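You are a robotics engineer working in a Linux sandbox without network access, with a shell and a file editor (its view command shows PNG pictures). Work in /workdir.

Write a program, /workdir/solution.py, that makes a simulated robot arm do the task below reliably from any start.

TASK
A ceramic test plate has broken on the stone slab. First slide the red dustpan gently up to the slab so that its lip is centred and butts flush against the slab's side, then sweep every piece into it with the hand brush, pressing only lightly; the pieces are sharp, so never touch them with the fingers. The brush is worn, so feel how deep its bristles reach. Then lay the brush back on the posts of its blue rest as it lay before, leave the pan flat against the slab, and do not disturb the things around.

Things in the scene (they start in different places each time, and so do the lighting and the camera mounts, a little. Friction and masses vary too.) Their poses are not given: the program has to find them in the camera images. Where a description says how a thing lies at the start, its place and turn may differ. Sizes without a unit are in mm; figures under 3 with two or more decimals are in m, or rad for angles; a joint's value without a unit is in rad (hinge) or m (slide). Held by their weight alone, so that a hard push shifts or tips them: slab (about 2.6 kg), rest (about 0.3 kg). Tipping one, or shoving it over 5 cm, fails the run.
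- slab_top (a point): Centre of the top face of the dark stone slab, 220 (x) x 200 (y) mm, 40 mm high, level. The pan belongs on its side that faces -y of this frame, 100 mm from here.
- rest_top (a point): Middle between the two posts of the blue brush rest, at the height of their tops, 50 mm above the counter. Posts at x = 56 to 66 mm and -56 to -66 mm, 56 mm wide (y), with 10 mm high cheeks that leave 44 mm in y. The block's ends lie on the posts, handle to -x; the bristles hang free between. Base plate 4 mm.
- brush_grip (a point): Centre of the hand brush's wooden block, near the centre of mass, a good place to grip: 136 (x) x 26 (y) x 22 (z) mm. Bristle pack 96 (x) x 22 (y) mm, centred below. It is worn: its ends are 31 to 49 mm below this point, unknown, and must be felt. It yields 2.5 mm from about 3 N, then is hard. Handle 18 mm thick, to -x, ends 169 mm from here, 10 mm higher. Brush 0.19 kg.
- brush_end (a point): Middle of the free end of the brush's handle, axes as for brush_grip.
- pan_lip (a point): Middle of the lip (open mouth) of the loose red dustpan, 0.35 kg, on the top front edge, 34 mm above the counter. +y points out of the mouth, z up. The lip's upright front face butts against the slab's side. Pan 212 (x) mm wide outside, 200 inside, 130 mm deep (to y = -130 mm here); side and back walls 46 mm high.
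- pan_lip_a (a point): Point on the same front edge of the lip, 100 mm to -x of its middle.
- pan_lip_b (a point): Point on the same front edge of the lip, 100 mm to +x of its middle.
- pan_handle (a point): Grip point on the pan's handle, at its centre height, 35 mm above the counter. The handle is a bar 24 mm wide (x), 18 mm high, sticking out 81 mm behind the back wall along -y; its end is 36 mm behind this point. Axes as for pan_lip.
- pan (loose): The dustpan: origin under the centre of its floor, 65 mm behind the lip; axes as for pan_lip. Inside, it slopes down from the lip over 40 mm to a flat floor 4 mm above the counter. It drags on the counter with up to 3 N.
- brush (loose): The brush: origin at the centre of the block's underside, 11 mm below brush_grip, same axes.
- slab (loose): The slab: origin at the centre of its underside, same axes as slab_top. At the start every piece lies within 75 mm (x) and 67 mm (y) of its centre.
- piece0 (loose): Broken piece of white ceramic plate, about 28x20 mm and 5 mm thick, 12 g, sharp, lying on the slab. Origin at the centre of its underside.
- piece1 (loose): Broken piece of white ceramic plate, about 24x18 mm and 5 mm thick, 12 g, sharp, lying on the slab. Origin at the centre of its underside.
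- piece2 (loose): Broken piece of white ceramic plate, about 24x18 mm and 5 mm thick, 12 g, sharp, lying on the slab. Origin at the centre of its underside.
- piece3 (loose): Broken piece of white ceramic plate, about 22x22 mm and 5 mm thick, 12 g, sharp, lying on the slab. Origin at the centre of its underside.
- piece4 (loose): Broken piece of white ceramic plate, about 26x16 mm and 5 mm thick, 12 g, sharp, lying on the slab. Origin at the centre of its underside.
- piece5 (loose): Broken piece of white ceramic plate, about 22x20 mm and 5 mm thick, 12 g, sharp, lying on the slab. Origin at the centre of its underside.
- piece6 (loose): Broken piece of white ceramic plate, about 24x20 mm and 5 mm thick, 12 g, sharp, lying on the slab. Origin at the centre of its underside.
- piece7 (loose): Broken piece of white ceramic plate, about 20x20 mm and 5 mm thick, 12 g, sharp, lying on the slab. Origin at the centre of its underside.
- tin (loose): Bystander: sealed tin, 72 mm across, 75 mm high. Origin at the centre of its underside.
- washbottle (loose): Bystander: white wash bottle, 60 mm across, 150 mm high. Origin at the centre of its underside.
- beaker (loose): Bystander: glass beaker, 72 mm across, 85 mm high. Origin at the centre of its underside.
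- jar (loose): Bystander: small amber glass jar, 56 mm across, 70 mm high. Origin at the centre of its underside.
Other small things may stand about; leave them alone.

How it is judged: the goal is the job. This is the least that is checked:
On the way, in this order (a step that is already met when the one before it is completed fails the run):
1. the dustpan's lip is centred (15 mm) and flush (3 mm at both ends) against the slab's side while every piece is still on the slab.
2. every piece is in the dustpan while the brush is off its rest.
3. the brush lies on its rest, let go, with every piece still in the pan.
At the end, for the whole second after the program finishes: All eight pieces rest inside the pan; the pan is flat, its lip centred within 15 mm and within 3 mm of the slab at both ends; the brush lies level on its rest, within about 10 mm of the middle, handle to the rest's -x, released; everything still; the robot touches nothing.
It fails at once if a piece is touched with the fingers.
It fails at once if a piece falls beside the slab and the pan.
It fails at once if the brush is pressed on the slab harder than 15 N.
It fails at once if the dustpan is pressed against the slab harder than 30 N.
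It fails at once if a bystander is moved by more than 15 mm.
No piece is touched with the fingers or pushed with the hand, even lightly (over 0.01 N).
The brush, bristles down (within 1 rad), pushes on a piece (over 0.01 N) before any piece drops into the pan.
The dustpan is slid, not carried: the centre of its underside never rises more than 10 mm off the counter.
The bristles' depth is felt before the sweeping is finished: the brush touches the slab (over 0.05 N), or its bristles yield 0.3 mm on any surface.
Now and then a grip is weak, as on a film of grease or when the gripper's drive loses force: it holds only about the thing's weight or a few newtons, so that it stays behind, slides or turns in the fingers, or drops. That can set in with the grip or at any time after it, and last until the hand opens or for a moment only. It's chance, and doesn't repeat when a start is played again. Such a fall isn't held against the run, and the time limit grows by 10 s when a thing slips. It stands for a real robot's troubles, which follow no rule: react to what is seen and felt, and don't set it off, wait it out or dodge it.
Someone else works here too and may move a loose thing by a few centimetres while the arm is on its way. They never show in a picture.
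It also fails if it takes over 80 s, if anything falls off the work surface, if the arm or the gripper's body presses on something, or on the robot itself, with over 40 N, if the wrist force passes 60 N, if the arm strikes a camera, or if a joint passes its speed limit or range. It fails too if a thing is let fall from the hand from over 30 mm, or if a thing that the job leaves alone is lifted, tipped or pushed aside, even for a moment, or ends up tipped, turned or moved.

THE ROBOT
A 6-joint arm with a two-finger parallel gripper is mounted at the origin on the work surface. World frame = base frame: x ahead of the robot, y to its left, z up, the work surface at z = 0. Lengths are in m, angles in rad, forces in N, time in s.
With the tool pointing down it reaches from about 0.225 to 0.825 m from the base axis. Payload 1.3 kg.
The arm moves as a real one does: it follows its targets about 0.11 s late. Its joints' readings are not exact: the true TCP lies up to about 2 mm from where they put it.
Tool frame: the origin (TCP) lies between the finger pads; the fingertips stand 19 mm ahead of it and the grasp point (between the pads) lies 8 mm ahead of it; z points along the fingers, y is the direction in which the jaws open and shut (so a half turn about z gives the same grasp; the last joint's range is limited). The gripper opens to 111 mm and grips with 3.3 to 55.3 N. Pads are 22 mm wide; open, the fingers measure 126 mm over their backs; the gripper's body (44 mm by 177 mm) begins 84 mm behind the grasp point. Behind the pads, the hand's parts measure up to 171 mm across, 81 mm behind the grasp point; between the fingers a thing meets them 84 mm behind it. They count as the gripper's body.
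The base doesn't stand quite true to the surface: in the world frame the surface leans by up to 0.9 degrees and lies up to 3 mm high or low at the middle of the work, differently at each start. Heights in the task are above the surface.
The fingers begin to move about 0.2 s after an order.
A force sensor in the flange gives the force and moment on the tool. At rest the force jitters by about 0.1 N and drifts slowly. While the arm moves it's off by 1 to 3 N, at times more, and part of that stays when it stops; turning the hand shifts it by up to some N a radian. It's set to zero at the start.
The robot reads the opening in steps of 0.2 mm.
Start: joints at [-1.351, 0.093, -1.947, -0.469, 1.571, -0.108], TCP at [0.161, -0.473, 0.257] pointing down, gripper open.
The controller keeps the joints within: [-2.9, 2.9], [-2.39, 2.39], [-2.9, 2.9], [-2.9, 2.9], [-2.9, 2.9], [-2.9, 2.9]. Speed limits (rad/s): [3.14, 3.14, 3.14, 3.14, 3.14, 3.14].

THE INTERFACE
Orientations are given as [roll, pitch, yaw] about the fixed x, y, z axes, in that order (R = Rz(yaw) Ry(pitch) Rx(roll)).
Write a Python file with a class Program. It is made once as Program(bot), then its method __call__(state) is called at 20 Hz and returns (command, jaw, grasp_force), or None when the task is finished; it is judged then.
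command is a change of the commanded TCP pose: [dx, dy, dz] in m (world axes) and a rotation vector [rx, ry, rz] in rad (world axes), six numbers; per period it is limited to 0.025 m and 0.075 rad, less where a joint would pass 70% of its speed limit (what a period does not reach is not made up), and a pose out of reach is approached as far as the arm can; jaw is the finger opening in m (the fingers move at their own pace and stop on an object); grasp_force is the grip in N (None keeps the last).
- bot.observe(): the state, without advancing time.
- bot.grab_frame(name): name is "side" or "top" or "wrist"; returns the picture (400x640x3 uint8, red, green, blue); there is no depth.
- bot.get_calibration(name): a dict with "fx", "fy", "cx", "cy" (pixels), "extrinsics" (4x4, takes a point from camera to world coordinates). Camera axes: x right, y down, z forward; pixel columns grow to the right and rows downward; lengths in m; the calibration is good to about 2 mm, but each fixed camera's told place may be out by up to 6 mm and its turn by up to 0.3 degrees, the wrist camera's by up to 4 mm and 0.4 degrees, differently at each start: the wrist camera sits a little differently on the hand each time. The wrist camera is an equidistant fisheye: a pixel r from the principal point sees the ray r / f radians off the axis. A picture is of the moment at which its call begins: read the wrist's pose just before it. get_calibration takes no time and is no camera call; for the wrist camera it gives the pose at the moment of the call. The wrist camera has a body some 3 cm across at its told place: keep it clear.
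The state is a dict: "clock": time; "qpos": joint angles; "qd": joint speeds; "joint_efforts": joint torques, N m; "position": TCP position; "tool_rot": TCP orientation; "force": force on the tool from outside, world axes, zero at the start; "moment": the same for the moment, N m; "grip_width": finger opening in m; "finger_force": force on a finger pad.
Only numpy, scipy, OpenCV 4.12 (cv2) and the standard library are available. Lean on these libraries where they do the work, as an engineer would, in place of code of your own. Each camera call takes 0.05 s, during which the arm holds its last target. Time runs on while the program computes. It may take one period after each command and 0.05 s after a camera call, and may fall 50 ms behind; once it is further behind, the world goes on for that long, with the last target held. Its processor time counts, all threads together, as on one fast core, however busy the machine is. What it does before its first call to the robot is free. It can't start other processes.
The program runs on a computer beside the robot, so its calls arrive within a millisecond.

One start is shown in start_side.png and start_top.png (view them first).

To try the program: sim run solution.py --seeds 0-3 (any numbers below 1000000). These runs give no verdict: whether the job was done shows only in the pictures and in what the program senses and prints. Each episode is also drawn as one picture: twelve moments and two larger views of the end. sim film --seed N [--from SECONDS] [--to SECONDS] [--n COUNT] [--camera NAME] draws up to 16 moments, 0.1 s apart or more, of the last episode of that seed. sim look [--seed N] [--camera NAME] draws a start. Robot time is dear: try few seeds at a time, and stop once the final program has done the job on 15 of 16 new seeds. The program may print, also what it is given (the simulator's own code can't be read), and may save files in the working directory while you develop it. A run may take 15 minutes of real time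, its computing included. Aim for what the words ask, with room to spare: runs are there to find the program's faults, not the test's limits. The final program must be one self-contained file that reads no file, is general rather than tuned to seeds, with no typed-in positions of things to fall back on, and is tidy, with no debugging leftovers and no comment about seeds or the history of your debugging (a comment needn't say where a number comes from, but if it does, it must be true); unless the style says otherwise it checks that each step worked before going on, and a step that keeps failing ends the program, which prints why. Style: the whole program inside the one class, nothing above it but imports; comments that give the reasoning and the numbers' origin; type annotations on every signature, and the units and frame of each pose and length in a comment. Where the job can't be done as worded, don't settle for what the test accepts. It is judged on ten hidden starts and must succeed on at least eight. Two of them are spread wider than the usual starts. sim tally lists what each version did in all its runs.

View /workdir/start_side.png

View /workdir/start_top.png

```bash
cd /workdir; ls -la; sim --help; sim run --help; sim look --help; sim film --help; nproc; python3 -c "import numpy, scipy, cv2; print(numpy.__version__, scipy.__version__, cv2.__version__)"
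```

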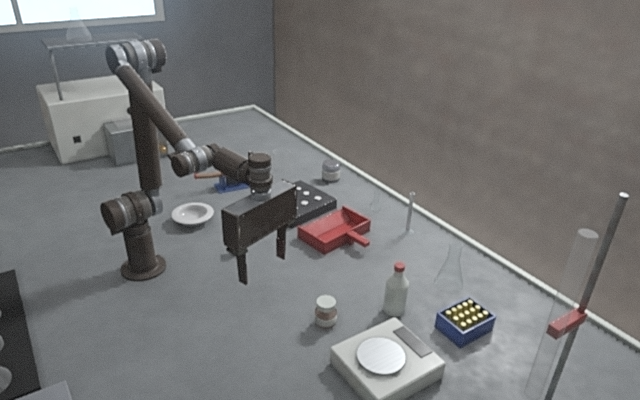

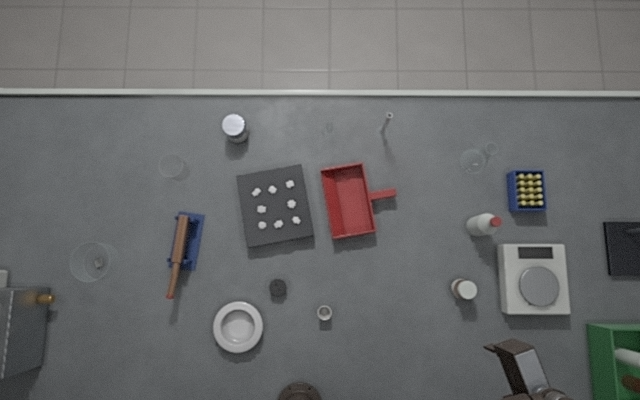

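```text
total 684
drwxr-xr-x  3 agent agent   4096 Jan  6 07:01 .
drwxr-xr-x 23 root  root    4096 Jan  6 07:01 ..
drwxr-xr-x  2 agent agent   4096 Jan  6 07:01 pics
-rw-r--r--  1 agent agent 358973 Jan  1  1970 start_side.png
-rw-r--r--  1 agent agent 326526 Jan  1  1970 start_top.png
usage: sim [-h] {run,look,film,tally} ...

positional arguments:
  {run,look,film,tally}

options:
  -h, --help            show this help message and exit
usage: sim run [-h] [--seeds SEEDS] [--film] program

positional arguments:
  program

options:
  -h, --help     show this help message and exit
  --seeds SEEDS
  --film
usage: sim look [-h] [--seed SEED] [--camera CAMERA]

options:
  -h, --help       show this help message and exit
  --seed SEED
  --camera CAMERA
usage: sim film [-h] [--seed SEED] [--from START] [--to STOP] [--n N]
                [--camera CAMERA]

options:
  -h, --help       show this help message and exit
  --seed SEED
  --from START
  --to STOP
  --n N
  --camera CAMERA
4
2.3.5 1.16.1 4.12.0
```

```bash
cd /workdir; for s in 0 1 2 3 4 5; do sim look --seed $s --camera top; done; sim look --seed 0 --camera wrist; ls pics; sim tally
```

```text
picture: /workdir/pics/look_1.png
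picture: /workdir/pics/look_2.png
picture: /workdir/pics/look_3.png
picture: /workdir/pics/look_4.png
picture: /workdir/pics/look_5.png
picture: /workdir/pics/look_6.png
picture: /workdir/pics/look_7.png
look_1.png
look_2.png
look_3.png
look_4.png
look_5.png
look_6.png
look_7.png
no runs yet
```

```bash
cd /workdir; python3 -c "
import cv2,numpy as np
im=[cv2.imread(f'pics/look_{i}.png') for i in range(1,8)]
print([i.shape for i in im])
cv2.imwrite('m.png',np.vstack([np.hstack(im[i:i+2]) for i in (0,2,4)]))"
```

View /workdir/m.png

View /workdir/pics/look_7.png

```text
[(400, 640, 3), (400, 640, 3), (400, 640, 3), (400, 640, 3), (400, 640, 3), (400, 640, 3), (400, 640, 3)]
```

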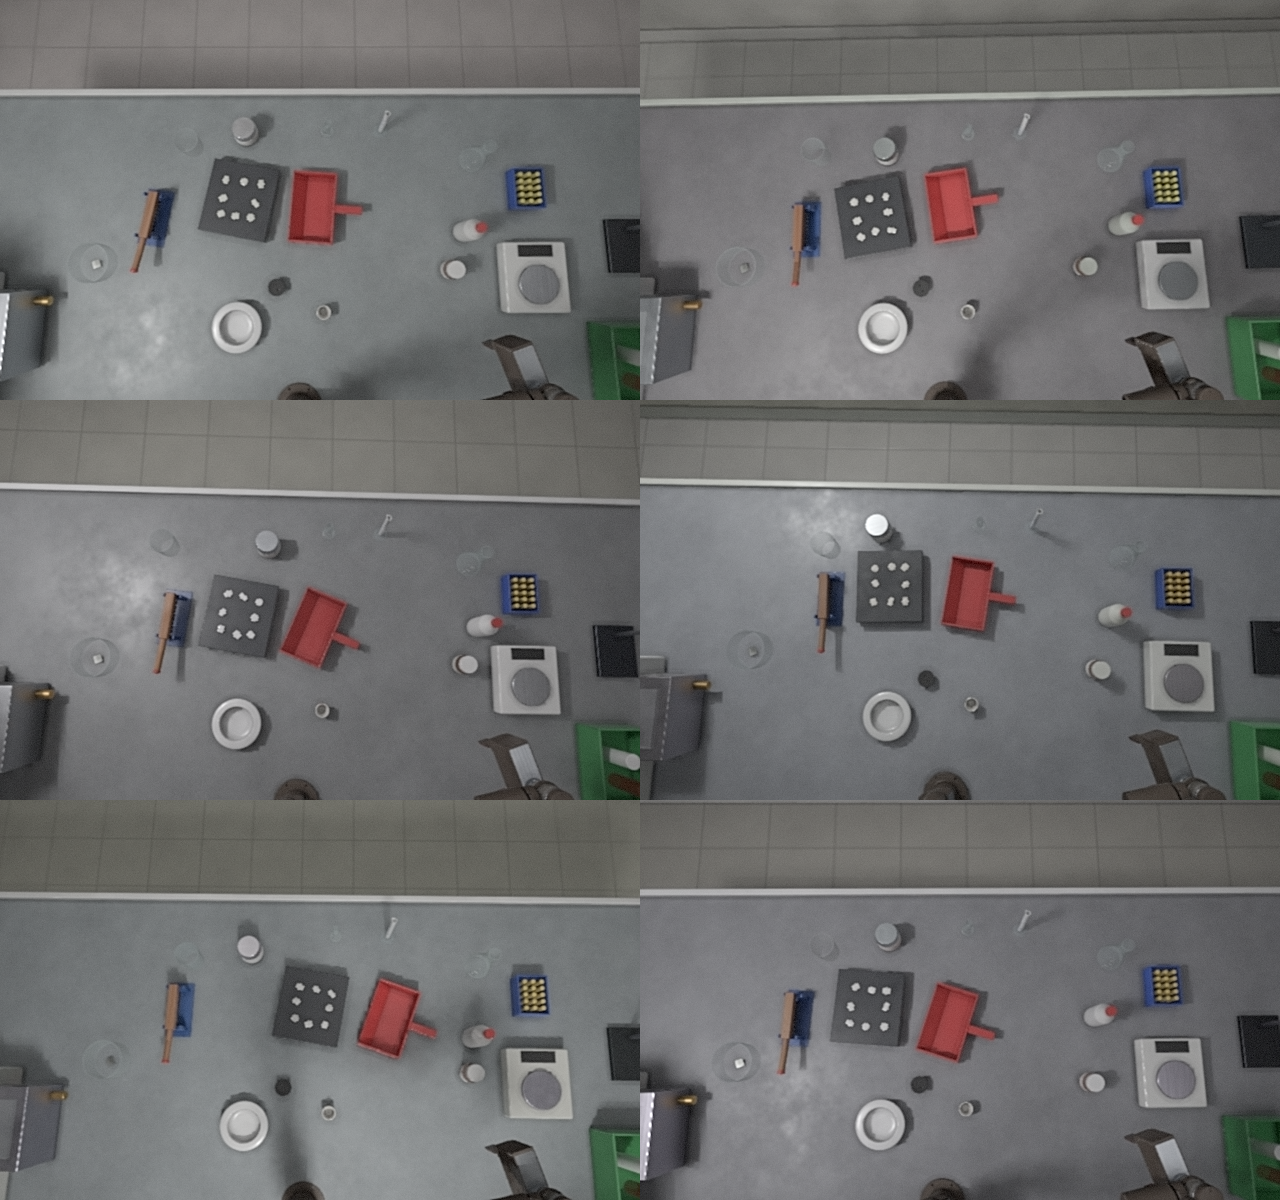

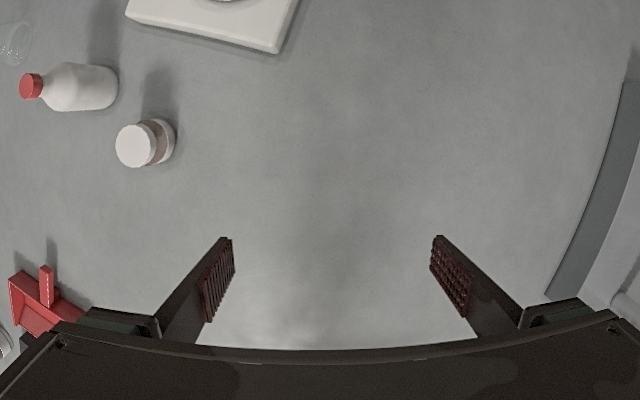

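```bash
cd /workdir; mkdir -p d; cat > probe.py <<'E'
import numpy as np, cv2, pickle
from scipy.spatial.transform import Rotation as Ro
class Program:
    def __init__(s,bot):
        s.bot=bot; s.g=s.run()
    def __call__(s,st):
        s.st=st
        return next(s.g,None)
    def run(s):
        np.set_printoptions(precision=4,suppress=True)
        print(s.st)
        for n in ('top','side','wrist'): print(n,s.bot.get_calibration(n))
        R=Ro.from_euler('xyz',s.st['tool_rot']).as_matrix() if np.size(s.st['tool_rot'])==3 else np.array(s.st['tool_rot'])
        T=np.eye(4);T[:3,:3]=R;T[:3,3]=s.st['position']
        print(T); print(np.linalg.inv(T)@np.array(s.bot.get_calibration('wrist')['extrinsics']))
        yield np.zeros(6),0.11,None
E
sim run probe.py --seeds 0
```

```text
seed 0: ran (1.35 s)
  peaks (forces smoothed over 0.04 s; joint_speed as a share of its limit): {'wrist_N': 0.06, 'joint_speed': 0.0}
  printed:
    {'clock': 0.0, 'qpos': array([-1.3496,  0.0928, -1.9541, -0.4595,  1.5747, -0.1076]), 'qd': array([ 0.0006, -0.0011, -0.0021, -0.0009, -0.0028, -0.    ]), 'joint_efforts': array([ -0.025 , -16.3665,   8.0072,  -1.5949,  -0.0003,   0.0031]), 'position': array([ 0.1612, -0.4687,  0.2528]), 'tool_rot': array([-3.136 ,  0.0161, -1.242 ]), 'force': array([0., 0., 0.]), 'moment': array([-0.0001, -0.0011,  0.0006]), 'finger_force': 0.0, 'grip_width': 0.1111}
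    top {'fx': 396.4841205332903, 'fy': 396.4841205332903, 'cx': 321.10760747964355, 'cy': 204.37505748701935, 'extrinsics': array([[-0.0073, -0.9886,  0.1505,  0.4006],
           [-1.    ,  0.0082,  0.0053, -0.071 ],
           [-0.0065, -0.1504, -0.9886,  1.2024],
           [ 0.    ,  0.    ,  0.    ,  1.    ]])}
    side {'fx': 505.3515260552274, 'fy': 505.3515260552274, 'cx': 314.3798869564114, 'cy': 209.24905409288215, 'extrinsics': array([[ 0.8354, -0.2574,  0.4855, -0.2381],
           [-0.5496, -0.396 ,  0.7356, -1.2936],
           [ 0.0029, -0.8814, -0.4724,  0.8613],
           [ 0.    ,  0.    ,  0.    ,  1.    ]])}
    wrist {'fx': 326.433405722446, 'fy': 326.433405722446, 'cx': 317.6001470230757, 'cy': 199.47713982644947, 'extrinsics': array([[-0.946 , -0.3132, -0.083 ,  0.1916],
           [-0.324 ,  0.909 ,  0.2623, -0.5385],
           [-0.0067,  0.275 , -0.9614,  0.3976],
           [ 0.    ,  0.    ,  0.    ,  1.    ]])}
    [[ 0.3229 -0.9464  0.0001  0.1612]
     [-0.9463 -0.3228  0.017  -0.4687]
     [-0.0161 -0.0056 -0.9999  0.2528]
     [ 0.      0.      0.      1.    ]]
    [[ 0.0012 -0.9657 -0.2595  0.0736]
     [ 1.      0.0015 -0.0007 -0.007 ]
     [ 0.0011 -0.2595  0.9657 -0.1459]
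     [ 0.      0.      0.      1.    ]]
seed 0 drawn, picture: /workdir/pics/film_1_0.png
1 run
```

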